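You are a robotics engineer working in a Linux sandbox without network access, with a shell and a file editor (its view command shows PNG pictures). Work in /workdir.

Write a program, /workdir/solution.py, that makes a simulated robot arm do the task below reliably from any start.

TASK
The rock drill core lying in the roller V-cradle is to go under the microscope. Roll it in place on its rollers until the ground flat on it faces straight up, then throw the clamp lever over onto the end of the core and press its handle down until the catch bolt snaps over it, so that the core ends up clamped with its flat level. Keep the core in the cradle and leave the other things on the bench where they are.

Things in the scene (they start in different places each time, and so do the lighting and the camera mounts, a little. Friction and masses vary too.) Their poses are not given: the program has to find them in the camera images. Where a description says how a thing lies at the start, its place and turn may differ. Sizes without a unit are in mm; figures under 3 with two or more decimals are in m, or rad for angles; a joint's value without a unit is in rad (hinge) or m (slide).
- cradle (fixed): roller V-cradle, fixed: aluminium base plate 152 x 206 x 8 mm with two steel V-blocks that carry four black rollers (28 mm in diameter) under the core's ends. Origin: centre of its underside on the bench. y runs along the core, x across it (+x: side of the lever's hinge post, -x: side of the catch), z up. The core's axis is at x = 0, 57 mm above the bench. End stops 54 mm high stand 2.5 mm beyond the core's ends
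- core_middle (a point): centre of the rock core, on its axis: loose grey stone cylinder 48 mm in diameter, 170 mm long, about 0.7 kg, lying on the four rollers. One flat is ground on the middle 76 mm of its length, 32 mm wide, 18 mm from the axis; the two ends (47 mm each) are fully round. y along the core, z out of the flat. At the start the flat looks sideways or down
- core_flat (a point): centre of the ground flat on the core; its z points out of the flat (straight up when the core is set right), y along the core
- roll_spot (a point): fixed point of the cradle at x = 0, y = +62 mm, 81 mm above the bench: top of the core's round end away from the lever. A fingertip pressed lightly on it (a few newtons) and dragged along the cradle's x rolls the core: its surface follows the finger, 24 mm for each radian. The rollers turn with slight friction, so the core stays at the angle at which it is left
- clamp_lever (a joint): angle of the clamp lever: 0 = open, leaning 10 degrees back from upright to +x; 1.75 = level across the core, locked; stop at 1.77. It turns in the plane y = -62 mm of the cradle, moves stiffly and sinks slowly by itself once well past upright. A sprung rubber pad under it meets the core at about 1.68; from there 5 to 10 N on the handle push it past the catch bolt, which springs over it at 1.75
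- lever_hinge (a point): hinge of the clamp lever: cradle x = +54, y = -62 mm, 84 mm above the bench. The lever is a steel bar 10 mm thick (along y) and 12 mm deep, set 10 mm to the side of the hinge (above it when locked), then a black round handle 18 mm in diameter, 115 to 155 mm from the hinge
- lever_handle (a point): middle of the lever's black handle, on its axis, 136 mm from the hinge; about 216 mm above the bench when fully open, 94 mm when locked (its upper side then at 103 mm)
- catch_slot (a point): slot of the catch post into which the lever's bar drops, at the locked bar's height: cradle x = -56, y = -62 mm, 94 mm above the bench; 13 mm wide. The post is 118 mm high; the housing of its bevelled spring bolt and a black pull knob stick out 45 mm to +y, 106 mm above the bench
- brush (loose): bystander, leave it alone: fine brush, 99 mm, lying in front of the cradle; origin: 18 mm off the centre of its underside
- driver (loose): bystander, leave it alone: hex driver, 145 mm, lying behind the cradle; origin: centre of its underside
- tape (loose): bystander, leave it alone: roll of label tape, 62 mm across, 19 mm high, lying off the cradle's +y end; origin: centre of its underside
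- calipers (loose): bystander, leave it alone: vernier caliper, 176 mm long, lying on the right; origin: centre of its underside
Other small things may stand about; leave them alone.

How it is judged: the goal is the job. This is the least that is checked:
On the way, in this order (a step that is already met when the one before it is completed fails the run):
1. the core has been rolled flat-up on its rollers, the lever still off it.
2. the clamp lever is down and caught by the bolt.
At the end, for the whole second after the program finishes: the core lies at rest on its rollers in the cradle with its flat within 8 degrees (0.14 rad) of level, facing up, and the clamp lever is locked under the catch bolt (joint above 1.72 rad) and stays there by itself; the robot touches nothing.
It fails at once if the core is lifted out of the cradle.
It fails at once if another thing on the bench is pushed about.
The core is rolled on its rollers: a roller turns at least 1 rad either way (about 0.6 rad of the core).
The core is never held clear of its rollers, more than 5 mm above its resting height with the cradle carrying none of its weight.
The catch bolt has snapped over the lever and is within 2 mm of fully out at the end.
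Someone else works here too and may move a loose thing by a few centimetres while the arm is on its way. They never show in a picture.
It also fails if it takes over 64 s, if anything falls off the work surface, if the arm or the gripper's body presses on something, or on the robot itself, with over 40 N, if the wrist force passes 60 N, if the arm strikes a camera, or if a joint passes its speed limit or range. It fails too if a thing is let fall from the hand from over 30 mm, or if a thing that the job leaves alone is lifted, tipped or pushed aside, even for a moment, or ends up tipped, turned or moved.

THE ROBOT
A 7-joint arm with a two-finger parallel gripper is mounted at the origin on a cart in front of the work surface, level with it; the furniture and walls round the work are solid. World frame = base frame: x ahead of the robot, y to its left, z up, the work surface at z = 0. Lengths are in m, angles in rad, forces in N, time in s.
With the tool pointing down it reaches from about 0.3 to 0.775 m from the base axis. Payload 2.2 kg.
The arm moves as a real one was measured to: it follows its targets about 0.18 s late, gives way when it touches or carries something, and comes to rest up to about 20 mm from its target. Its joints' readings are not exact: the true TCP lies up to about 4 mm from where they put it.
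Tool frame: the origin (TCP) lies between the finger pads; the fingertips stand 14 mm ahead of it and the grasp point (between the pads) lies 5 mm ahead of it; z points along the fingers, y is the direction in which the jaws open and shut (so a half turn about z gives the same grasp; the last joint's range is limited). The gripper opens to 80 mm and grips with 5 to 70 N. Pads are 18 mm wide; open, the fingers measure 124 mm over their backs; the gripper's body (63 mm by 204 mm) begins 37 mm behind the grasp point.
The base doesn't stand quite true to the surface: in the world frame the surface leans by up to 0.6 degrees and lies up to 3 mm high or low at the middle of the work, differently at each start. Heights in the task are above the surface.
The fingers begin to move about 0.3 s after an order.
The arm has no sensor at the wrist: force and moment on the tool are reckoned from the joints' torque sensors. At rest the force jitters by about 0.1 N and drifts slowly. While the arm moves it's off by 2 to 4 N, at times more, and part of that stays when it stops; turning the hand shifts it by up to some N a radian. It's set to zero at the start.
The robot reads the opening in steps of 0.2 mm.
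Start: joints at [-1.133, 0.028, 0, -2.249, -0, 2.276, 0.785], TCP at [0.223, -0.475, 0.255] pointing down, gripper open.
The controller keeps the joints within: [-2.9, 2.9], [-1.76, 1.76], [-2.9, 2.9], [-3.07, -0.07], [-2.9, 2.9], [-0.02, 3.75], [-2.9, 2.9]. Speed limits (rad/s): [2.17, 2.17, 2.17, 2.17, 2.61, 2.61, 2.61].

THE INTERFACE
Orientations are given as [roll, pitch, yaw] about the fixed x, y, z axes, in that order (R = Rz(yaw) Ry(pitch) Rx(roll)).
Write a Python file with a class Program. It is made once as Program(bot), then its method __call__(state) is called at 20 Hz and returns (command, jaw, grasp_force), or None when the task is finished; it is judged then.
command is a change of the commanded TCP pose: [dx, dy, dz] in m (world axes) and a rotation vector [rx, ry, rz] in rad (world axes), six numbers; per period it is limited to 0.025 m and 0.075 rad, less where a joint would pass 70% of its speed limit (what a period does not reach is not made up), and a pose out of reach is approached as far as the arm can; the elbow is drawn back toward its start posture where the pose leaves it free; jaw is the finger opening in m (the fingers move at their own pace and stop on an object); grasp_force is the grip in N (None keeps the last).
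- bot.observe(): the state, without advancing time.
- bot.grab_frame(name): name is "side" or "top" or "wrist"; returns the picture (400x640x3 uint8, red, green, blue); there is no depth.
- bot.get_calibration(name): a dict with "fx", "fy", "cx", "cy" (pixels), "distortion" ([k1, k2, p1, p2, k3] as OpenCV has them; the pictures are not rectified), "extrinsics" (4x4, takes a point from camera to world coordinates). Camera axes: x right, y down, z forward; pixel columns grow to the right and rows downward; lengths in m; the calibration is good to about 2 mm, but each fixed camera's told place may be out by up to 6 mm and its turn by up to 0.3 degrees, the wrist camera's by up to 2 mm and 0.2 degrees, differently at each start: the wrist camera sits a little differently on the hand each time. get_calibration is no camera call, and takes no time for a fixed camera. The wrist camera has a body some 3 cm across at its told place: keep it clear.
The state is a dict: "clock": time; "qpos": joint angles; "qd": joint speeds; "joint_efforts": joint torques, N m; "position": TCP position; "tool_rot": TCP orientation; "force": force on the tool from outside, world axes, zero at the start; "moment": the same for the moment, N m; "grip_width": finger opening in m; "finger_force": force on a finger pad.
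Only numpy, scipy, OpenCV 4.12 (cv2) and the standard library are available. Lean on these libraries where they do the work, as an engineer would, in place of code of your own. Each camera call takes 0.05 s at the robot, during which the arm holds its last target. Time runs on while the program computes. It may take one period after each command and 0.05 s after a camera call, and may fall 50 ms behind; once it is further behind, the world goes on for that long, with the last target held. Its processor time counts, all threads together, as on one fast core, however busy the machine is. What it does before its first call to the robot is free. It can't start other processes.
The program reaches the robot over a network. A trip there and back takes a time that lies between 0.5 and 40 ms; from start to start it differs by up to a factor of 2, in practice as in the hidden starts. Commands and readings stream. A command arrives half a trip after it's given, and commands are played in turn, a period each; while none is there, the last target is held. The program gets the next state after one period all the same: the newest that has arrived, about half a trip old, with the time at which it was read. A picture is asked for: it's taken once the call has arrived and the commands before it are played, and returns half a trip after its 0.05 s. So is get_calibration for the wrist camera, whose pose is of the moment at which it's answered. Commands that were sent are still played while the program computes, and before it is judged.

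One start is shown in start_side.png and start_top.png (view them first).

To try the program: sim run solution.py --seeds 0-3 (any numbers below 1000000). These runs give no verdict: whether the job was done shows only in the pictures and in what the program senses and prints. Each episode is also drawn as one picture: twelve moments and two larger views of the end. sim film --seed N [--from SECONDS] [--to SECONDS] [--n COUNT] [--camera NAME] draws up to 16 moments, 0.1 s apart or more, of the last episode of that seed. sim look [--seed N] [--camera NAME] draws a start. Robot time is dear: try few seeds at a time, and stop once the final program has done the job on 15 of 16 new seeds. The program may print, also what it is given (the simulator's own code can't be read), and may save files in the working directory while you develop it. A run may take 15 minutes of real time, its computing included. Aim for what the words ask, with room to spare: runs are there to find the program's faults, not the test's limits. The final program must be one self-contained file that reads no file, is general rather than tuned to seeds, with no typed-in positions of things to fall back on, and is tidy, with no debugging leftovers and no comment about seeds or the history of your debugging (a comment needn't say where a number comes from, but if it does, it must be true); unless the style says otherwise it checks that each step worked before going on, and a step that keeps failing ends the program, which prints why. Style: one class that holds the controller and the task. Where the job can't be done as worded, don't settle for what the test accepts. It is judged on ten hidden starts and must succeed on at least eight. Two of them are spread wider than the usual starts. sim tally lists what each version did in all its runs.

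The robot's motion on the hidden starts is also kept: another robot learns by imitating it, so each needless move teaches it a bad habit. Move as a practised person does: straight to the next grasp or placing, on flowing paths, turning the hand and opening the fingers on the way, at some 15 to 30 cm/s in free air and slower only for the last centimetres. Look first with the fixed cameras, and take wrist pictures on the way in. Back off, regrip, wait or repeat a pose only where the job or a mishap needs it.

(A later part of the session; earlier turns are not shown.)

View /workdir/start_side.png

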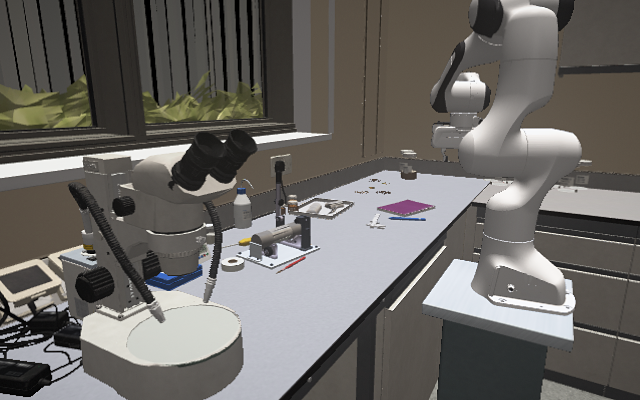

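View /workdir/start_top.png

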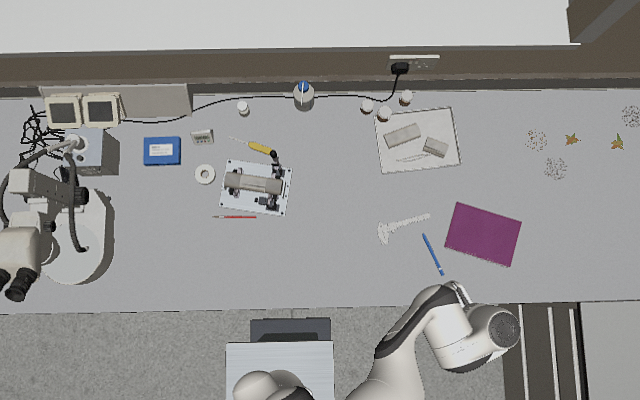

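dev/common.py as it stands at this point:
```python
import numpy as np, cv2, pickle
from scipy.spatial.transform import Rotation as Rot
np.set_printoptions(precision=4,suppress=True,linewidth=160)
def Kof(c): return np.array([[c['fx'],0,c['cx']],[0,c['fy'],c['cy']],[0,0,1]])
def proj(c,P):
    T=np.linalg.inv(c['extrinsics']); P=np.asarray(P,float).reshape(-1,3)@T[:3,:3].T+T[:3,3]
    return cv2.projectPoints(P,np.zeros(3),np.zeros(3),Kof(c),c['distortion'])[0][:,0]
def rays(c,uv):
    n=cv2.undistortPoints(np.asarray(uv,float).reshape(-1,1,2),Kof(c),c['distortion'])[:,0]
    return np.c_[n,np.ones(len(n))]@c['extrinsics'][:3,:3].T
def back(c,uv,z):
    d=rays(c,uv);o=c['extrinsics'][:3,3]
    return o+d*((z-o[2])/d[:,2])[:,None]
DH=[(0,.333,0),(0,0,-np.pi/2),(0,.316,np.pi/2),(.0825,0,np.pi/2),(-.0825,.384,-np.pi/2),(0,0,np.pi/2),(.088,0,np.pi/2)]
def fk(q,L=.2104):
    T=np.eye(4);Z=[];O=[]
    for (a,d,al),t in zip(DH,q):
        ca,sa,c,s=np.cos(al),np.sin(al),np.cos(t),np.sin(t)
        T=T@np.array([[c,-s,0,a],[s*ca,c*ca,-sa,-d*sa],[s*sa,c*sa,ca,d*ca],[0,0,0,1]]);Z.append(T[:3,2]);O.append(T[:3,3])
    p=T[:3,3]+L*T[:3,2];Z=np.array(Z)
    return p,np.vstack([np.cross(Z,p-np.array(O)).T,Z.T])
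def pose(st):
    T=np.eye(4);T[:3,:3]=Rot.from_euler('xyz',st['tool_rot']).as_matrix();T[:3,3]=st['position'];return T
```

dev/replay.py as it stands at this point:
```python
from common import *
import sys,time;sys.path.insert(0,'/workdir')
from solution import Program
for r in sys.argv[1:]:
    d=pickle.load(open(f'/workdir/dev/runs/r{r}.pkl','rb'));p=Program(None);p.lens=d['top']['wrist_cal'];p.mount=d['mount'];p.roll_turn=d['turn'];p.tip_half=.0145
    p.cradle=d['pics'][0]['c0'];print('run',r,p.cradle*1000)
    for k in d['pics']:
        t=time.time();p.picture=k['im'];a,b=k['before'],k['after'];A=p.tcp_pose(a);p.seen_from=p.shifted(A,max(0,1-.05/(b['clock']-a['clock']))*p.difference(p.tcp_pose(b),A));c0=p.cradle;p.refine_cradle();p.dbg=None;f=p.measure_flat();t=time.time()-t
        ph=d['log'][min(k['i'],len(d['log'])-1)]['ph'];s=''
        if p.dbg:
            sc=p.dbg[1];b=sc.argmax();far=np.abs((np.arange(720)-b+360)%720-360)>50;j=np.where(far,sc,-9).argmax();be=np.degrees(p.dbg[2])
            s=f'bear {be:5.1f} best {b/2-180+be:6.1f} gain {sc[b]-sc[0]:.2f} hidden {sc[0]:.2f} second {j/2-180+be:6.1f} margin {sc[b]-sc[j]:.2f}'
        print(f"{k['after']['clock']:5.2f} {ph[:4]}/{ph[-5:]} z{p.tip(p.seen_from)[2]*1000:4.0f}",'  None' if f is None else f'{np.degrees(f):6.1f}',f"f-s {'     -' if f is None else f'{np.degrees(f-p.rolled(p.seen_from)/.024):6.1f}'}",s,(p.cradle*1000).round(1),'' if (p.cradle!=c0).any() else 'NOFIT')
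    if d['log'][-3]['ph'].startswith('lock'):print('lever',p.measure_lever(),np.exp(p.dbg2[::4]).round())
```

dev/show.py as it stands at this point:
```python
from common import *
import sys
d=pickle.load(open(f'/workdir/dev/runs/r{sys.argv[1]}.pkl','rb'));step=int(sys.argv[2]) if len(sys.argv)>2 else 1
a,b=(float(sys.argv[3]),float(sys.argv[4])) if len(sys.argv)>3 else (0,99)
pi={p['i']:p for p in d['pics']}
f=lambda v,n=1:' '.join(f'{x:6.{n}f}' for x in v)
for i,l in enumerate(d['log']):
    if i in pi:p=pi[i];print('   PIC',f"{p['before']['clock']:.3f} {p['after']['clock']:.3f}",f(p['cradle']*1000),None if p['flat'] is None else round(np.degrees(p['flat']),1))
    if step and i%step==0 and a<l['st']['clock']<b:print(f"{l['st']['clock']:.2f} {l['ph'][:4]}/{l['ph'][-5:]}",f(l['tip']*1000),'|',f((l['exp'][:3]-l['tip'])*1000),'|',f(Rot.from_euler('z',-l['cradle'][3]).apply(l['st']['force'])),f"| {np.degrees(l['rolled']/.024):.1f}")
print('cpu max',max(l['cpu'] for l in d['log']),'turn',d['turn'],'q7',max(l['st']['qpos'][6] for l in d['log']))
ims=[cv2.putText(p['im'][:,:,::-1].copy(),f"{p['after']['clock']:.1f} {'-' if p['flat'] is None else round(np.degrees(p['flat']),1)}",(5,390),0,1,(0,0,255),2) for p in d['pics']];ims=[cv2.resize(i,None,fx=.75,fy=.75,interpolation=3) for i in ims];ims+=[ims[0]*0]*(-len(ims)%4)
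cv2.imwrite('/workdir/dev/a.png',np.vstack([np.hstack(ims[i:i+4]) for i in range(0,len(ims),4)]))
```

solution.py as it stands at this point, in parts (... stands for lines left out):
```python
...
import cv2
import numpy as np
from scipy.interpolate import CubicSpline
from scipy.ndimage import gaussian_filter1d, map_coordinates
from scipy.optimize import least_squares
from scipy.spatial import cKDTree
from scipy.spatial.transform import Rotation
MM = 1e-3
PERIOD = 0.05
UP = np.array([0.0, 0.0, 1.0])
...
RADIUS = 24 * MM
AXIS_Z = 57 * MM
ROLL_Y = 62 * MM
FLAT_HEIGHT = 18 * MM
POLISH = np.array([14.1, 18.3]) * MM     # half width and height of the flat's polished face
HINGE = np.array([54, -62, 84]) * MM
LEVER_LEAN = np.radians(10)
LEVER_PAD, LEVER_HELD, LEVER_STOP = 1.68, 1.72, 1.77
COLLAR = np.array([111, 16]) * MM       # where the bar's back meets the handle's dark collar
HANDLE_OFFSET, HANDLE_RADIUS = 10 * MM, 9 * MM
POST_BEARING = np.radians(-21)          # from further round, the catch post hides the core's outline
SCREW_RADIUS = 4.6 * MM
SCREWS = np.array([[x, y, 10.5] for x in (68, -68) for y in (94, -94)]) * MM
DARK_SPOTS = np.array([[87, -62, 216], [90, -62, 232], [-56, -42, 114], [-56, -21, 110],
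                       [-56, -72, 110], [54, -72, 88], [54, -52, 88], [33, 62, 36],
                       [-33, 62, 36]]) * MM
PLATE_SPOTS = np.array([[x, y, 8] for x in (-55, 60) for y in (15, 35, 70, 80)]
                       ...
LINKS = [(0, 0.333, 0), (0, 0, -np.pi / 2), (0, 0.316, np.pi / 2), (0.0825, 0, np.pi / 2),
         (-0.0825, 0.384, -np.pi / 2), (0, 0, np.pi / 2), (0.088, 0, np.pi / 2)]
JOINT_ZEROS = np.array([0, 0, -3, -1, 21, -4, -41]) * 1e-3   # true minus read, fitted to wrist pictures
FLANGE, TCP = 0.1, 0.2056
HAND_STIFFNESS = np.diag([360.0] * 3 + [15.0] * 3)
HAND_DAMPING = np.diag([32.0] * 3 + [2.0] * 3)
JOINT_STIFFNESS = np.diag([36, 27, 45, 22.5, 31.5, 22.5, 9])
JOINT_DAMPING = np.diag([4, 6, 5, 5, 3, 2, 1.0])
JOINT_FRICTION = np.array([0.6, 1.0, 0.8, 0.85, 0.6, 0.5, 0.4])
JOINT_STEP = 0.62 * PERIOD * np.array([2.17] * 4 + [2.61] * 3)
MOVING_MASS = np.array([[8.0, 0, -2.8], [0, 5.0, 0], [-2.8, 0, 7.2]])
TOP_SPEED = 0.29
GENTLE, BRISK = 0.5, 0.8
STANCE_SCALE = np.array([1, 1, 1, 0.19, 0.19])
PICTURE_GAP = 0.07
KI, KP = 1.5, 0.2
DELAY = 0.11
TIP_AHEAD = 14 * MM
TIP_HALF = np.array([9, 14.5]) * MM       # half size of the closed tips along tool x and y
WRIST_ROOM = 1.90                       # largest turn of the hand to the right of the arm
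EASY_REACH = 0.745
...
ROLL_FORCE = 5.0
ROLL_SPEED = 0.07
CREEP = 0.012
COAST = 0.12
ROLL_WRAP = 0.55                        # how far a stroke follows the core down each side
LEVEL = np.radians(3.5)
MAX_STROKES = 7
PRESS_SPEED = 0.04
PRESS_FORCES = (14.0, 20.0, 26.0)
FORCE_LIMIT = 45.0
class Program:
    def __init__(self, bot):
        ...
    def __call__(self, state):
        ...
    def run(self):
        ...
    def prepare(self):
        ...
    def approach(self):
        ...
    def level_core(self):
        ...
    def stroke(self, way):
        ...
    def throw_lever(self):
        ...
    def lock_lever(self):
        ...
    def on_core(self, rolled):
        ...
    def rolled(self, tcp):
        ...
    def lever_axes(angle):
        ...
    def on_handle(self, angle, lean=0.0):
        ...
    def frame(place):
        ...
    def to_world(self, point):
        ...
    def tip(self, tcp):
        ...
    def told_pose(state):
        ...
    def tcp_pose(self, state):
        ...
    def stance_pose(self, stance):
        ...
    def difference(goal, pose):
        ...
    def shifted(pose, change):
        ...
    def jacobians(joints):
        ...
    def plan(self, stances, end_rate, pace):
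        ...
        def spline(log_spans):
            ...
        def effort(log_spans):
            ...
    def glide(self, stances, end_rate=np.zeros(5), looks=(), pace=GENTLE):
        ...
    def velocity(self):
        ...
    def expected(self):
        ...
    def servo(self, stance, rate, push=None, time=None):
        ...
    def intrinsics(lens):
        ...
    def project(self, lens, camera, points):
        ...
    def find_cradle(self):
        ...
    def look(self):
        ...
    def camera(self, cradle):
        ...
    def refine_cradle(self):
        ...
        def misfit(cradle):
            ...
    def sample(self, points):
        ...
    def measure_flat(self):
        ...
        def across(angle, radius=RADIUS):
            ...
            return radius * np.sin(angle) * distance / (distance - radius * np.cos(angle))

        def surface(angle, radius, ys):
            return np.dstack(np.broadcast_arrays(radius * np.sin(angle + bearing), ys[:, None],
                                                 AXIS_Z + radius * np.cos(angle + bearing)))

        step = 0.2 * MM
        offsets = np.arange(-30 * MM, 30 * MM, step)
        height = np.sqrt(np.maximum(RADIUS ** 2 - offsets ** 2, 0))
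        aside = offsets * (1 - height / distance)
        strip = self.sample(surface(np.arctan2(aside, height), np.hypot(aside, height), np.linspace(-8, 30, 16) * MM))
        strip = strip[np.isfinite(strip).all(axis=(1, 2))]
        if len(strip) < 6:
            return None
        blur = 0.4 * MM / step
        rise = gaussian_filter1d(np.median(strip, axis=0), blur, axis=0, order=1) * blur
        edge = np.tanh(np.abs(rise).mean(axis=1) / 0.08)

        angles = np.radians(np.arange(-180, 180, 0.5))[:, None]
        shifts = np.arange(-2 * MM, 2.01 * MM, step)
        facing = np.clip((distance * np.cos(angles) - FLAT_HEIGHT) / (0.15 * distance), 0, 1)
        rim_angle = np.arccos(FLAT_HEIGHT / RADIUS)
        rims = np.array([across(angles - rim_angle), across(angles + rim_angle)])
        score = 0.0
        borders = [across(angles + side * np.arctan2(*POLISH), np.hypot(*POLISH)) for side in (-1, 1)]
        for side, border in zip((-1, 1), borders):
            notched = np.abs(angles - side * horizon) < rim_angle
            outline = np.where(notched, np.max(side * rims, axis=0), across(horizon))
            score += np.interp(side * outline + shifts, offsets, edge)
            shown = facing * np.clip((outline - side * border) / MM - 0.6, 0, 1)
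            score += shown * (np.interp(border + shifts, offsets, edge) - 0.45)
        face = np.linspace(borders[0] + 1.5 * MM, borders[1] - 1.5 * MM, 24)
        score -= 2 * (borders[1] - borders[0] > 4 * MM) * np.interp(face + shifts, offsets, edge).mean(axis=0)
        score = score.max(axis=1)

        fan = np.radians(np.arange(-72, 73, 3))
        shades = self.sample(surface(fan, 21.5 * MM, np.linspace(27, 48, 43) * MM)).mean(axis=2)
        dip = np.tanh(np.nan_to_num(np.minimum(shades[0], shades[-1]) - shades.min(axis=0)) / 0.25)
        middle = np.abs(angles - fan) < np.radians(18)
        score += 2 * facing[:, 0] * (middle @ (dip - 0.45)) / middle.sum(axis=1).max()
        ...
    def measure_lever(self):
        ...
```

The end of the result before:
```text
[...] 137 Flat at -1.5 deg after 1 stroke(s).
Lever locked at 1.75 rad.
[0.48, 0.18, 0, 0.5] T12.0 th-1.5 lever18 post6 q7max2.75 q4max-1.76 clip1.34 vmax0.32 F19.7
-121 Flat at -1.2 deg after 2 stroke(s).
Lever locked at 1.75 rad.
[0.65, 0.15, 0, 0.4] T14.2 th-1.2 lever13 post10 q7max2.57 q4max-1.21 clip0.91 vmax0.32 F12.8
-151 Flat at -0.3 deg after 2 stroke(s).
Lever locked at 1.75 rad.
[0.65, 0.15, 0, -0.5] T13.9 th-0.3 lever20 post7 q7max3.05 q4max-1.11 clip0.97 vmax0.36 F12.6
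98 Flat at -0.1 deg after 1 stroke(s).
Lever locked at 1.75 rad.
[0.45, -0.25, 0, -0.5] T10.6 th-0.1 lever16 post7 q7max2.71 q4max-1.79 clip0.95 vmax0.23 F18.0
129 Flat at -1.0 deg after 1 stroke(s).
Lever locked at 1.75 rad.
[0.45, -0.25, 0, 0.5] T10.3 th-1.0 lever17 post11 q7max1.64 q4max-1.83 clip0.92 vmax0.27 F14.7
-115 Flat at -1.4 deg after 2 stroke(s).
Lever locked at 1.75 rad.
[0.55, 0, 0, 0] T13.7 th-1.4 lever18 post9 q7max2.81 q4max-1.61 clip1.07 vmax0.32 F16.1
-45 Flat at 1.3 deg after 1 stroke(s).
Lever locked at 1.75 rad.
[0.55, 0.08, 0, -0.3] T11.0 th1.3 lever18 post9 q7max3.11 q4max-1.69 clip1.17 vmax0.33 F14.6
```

```bash
cd /workdir/dev; cat > prof.py <<'E'
from common import *
import sys;sys.path.insert(0,'/workdir')
from solution import Program
out=[]
for arg in sys.argv[1:]:
    r,ks=arg.split(':');d=pickle.load(open(f'/workdir/dev/runs/r{r}.pkl','rb'));p=Program(None);p.lens=d['top']['wrist_cal'];p.mount=d['mount'];p.cradle=d['pics'][0]['c0']
    for i,k in enumerate(d['pics']):
        a,b=k['before'],k['after'];A=p.tcp_pose(a);p.seen_from=p.shifted(A,max(0,1-.05/(b['clock']-a['clock']))*p.difference(p.tcp_pose(b),A));p.picture=k['im'];p.refine_cradle();f=p.measure_flat()
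        if str(i) in ks.split(','):
            st,sc,be=p.dbg;im=np.full((420,600,3),255,np.uint8);im[:120]=cv2.resize((np.exp(st)-5).clip(0,255).astype(np.uint8),(600,120),interpolation=0)
            g=np.median(st,0).mean(1);cv2.polylines(im,[np.c_[np.arange(len(g))*600/len(g),270-(g-4)*90].astype(np.int32)],False,(0,0,0))
            cv2.polylines(im,[np.c_[np.arange(720)*600/720,410-sc*35].astype(np.int32)],False,(255,0,0))
            for u in range(0,601,50):cv2.line(im,(u,120),(u,128),(0,0,255))
            cv2.putText(im,f'{r}:{i} bear {np.degrees(be):.0f} f {None if f is None else round(np.degrees(f),1)}',(5,290),0,.6,(0,0,255));out.append(im)
out+=[out[0]*0]*(-len(out)%3);cv2.imwrite('/workdir/dev/a.png',np.vstack([np.hstack(out[i:i+3]) for i in range(0,len(out),3)])[:,:,::-1])
E
python prof.py 1:1,2,3,4,5 2:1,3,4,7
```

View /workdir/dev/a.png

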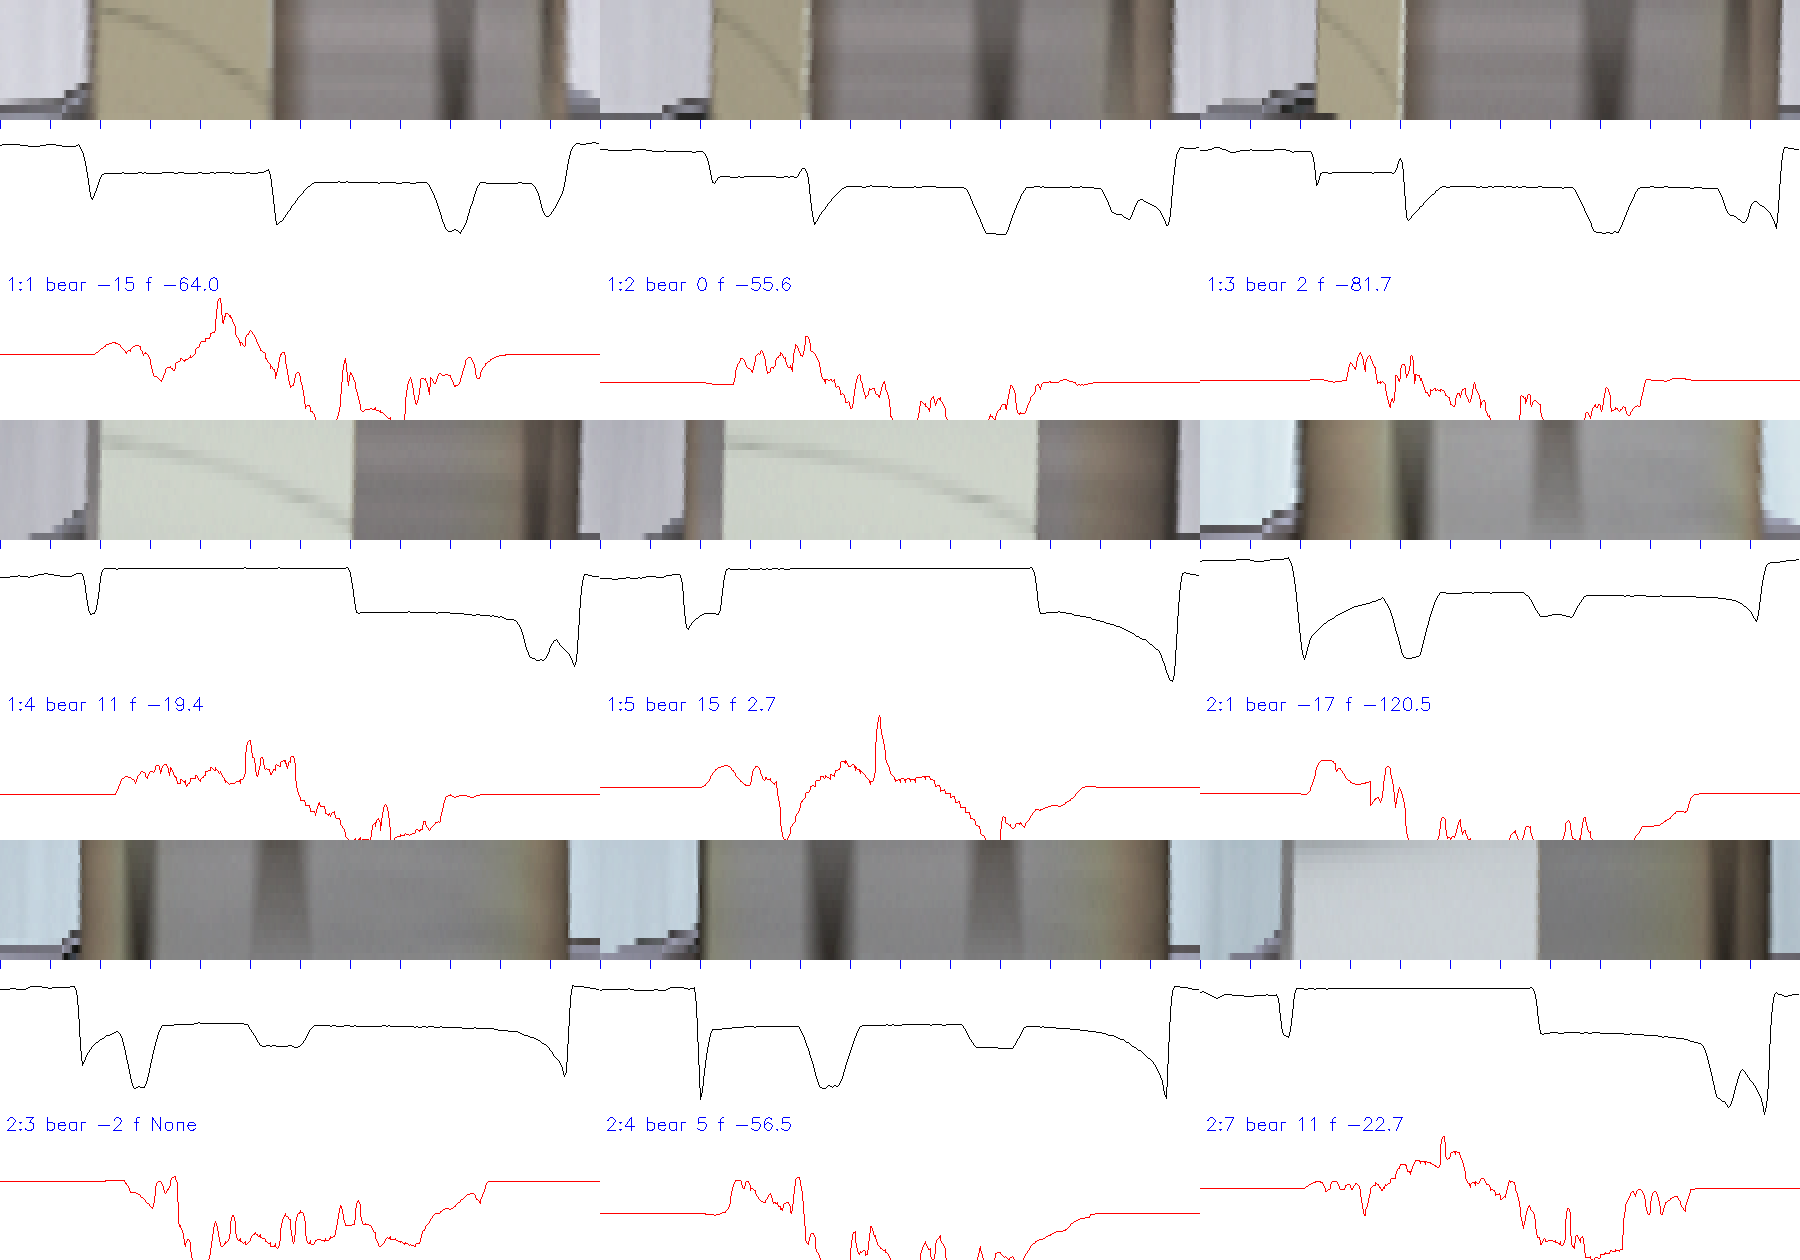

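```bash
cd /workdir; sed -i 's/shifts = np.arange(-2 \* MM, 2.01 \* MM, step)/shifts = np.arange(-4.6 * MM, 4.61 * MM, step)/; s/offsets = np.arange(-30 \* MM, 30 \* MM, step)/offsets = np.arange(-32 * MM, 32 * MM, step)/; s/^        score = score.max(axis=1)/        self.dbg3 = shifts[score.argmax(axis=1)]\n        score = score.max(axis=1)/' solution.py; cd dev; sed -i "s/margin {sc\[b\]-sc\[j\]:.2f}'/margin {sc[b]-sc[j]:.2f} shift {p.dbg3[b]*1000:.1f}'/" replay.py; python replay.py 0 1 2 | cut -c1-150; python - <<'E'
from common import *
import sys;sys.path.insert(0,'/workdir')
from solution import Program
out=[]
for r,i in ((0,2),(1,2),(2,2),(1,7)):
    d=pickle.load(open(f'runs/r{r}.pkl','rb'));p=Program(None);p.lens=d['top']['wrist_cal'];p.mount=d['mount'];p.cradle=d['pics'][0]['c0']
    for k in d['pics'][:i+1]:
        a,b=k['before'],k['after'];A=p.tcp_pose(a);p.seen_from=p.shifted(A,max(0,1-.05/(b['clock']-a['clock']))*p.difference(p.tcp_pose(b),A));p.picture=k['im'];p.refine_cradle()
    im=cv2.resize(k['im'],None,fx=2,fy=2,interpolation=2)
    def dr(P,c):
        uv=p.project(p.lens,p.camera(p.cradle),np.array(P)/1000)
        for u in uv:cv2.circle(im,tuple(((u+.5)*2).round().astype(int).tolist()),1,c,-1)
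    t=np.linspace(-1,1,40)
    for s in(-1,1):
        dr([[76*s,103*u,8] for u in t],(255,0,0));dr([[76*u,103*s,8] for u in t],(255,0,0))
        for y in(38,85):dr([[24*np.sin(u*1.5),y*s,57+24*np.cos(u*1.5)] for u in t],(0,0,255))
    dr([[68*a,94*b,10.5] for a in(-1,1) for b in(-1,1)],(0,255,0))
    out.append(im[:650,:1000] if i==7 else im[:650,200:1200])
cv2.imwrite('a.png',np.vstack([np.hstack(out[:2]),np.hstack(out[2:])])[:,:,::-1])
E
```

View /workdir/dev/a.png

```text
run 0 [ 586.6169 -148.4354    0.     -146.6927]
 1.76 appr/glide z 224   None f-s      -  [ 584.7 -146.7   -1.8 -143.4] 
 2.22 appr/glide z 191   66.2 f-s  164.9 bear -15.3 best   66.2 gain 1.09 hidden 1.13 second -104.8 margin 0.22 shift 1.8 [ 586.5 -145.6   -2.8 -145. 
 2.77 leve/glide z 144   73.6 f-s  113.2 bear   0.6 best   73.6 gain 1.92 hidden 1.07 second  -92.9 margin 1.03 shift 1.0 [ 585.4 -146.2   -2.6 -137.9
 3.82 leve/glide z  78   76.2 f-s   17.0 bear  20.7 best   76.2 gain 1.65 hidden 1.82 second  -86.3 margin 1.49 shift 1.0 [ 585.1 -145.7   -2.5 -137.6
 4.03 leve/glide z  80   73.3 f-s   16.5 bear  19.8 best   73.3 gain 1.56 hidden 1.94 second  128.8 margin 1.52 shift 0.8 [ 585.6 -145.5   -1.9 -136.6
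 5.03 leve/glide z  79   73.2 f-s   76.6 bear   8.2 best   73.2 gain 2.26 hidden 1.02 second  -86.8 margin 1.32 shift 0.8 [ 585.4 -146.    -2.3 -136.5
 5.22 leve/glide z  80   73.0 f-s   77.0 bear   8.5 best   73.0 gain 2.21 hidden 1.08 second  104.5 margin 1.31 shift 0.8 [ 585.7 -146.1   -2.  -136.2
 6.23 leve/glide z  78   74.9 f-s   18.4 bear  20.4 best   74.9 gain 1.59 hidden 1.89 second  -86.6 margin 1.50 shift 0.8 [ 585.2 -145.8   -2.4 -137.1
 6.43 leve/glide z  80   71.5 f-s   17.6 bear  19.5 best   71.5 gain 1.52 hidden 1.97 second  -92.0 margin 1.51 shift 0.8 [ 585.5 -145.9   -2.1 -136.8
 7.09 leve/troke z  79   72.6 f-s   17.3 bear  20.1 best   72.6 gain 1.53 hidden 1.96 second  129.1 margin 1.51 shift 0.8 [ 585.2 -145.8   -2.4 -137.2
 7.54 leve/troke z  80   35.2 f-s   18.9 bear  12.2 best   35.2 gain 2.15 hidden 1.97 second   72.2 margin 1.63 shift 0.8 [ 585.3 -146.    -2.2 -136.9
 8.34 leve/glide z  83   -4.4 f-s   21.2 bear   4.1 best   -4.4 gain 2.13 hidden 2.00 second  -29.9 margin 1.67 shift 0.8 [ 585.6 -146.2   -1.9 -136.4
 9.10 leve/troke z  79   -2.5 f-s    5.2 bear   8.0 best   -2.5 gain 2.14 hidden 2.00 second  -28.5 margin 1.65 shift 0.8 [ 585.5 -146.1   -2.1 -136.1
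 9.60 leve/glide z  82    4.6 f-s    2.8 bear   9.6 best    4.6 gain 2.15 hidden 1.99 second   32.6 margin 1.79 shift 0.8 [ 585.6 -146.1   -2.  -136.3
10.25 leve/troke z  79    5.4 f-s    0.3 bear  10.4 best    5.4 gain 2.15 hidden 1.99 second  -20.1 margin 1.81 shift 0.8 [ 585.5 -146.1   -2.1 -136.4
11.01 leve/glide z  84   -4.7 f-s    3.8 bear   7.3 best   -4.7 gain 2.13 hidden 2.00 second  -30.2 margin 1.56 shift 0.8 [ 585.6 -146.2   -1.9 -136.6
11.66 leve/troke z  79   -3.6 f-s    1.0 bear   8.4 best   -3.6 gain 2.14 hidden 2.00 second  -29.1 margin 1.57 shift 0.8 [ 585.4 -146.1   -2.2 -136.4
12.27 / z  82    3.6 f-s   -1.3 bear  10.1 best    3.6 gain 2.15 hidden 1.99 second  -21.9 margin 1.78 shift 0.8 [ 585.8 -146.2   -1.5 -135.6] 
run 1 [584.2991 -41.363    0.     222.1405]
 1.96 appr/glide z 224   None f-s      -  [586.9 -47.1  -0.8 219.1] 
 2.42 appr/glide z 191  -64.5 f-s   34.3 bear -15.5 best  -64.5 gain 1.41 hidden 1.95 second  -27.5 margin 1.18 shift 2.2 [586.8 -47.3  -0.7 219.8] 
 2.97 leve/glide z 147  -65.1 f-s  -22.3 bear   0.4 best  -65.1 gain 2.17 hidden 1.03 second  -27.1 margin 1.12 shift 3.0 [586.3 -47.5  -0.6 215.4] 
 3.83 leve/troke z  81  -62.2 f-s  -30.3 bear   2.3 best  -62.2 gain 1.34 hidden 1.09 second  -25.7 margin 0.53 shift 3.2 [586.  -47.4  -0.5 214.6] 
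 4.38 leve/troke z  82  -22.4 f-s  -32.0 bear  11.1 best  -22.4 gain 1.91 hidden 1.94 second   19.1 margin 1.55 shift 3.2 [586.  -47.5  -0.4 214.7] 
 4.98 thro/glide z  83    0.7 f-s  -32.3 bear  15.2 best    0.7 gain 2.13 hidden 1.98 second   27.2 margin 1.81 shift 2.8 [586.4 -47.5   0.4 215.3] 
 8.63 thro/glide z 184   -1.1 f-s   97.7 bear   8.4 best   -1.1 gain 2.06 hidden 2.00 second   38.4 margin 1.46 shift 2.8 [588.3 -48.9   0.3 219.5] 
10.94 / z 152   -0.3 f-s   98.5 bear   8.2 best   -0.3 gain 2.10 hidden 2.00 second   38.2 margin 1.38 shift 2.8 [588.4 -48.6   0.1 219.6] 
lever 1.74 [ 37.  38.  37.  36.  37.  37.  36.  37.  57.  90.  76.  70.  75.  75.  76.  76.  76.  71.  59.  99. 174. 169. 168. 167. 167. 168. 168. 168
run 2 [458.7785 -71.2021   0.     266.6435]
 1.66 appr/glide z 222   None f-s      -  [456.  -76.3  -2.2 260.6] 
 2.07 appr/glide z 192   87.0 f-s  185.8 bear -17.0 best   87.0 gain 0.81 hidden 1.18 second -120.5 margin 0.00 shift 3.8 [455.9 -75.6  -2.5 261.6] 
 2.62 leve/glide z 144   None f-s      - bear  -0.4 best  -79.4 gain 0.09 hidden 2.00 second -116.4 margin 0.09 shift 2.6 [455.4 -75.6  -2.  262.2] 
 3.58 leve/troke z  77   None f-s      - bear  -1.8 best  -76.8 gain 0.12 hidden 2.00 second  111.2 margin 0.12 shift 2.2 [455.2 -75.5  -2.1 262.4] 
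 4.03 leve/troke z  81  -58.5 f-s  -33.1 bear   4.5 best  -58.5 gain 1.12 hidden 1.10 second  -94.5 margin 0.22 shift 2.8 [455.3 -75.6  -2.  262.8] 
 4.38 leve/glide z  82  -48.9 f-s  -72.1 bear  13.6 best  -48.9 gain 2.01 hidden 1.02 second  -13.9 margin 1.17 shift 2.0 [455.5 -75.7  -1.5 262.3] 
 5.23 leve/troke z  81  -49.6 f-s  -30.2 bear   4.9 best  -49.6 gain 1.96 hidden 1.53 second  -24.1 margin 1.09 shift 2.4 [455.1 -75.7  -2.  262.3] 
 5.74 leve/troke z  81  -23.7 f-s  -31.6 bear  11.3 best  -23.7 gain 1.87 hidden 1.96 second  -49.2 margin 1.49 shift 2.4 [455.5 -75.7  -1.9 262.2] 
 6.29 thro/glide z  83    0.9 f-s  -32.8 bear  15.4 best    0.9 gain 2.13 hidden 1.99 second   29.9 margin 1.71 shift 2.4 [455.4 -75.8  -1.8 262.4] 
 9.94 thro/glide z 184    4.0 f-s  102.7 bear   9.0 best    4.0 gain 2.06 hidden 1.17 second  -96.0 margin 1.31 shift 4.6 [455.4 -75.8  -1.8 262.4] NO
lever 1.75 [ 32.  38.  47.  57.  53.  49.  49.  47.  47.  45.  43.  42.  42.  42.  42.  42.  42.  47.  50.  59.  87. 137. 181. 187. 183. 183. 183. 180
```

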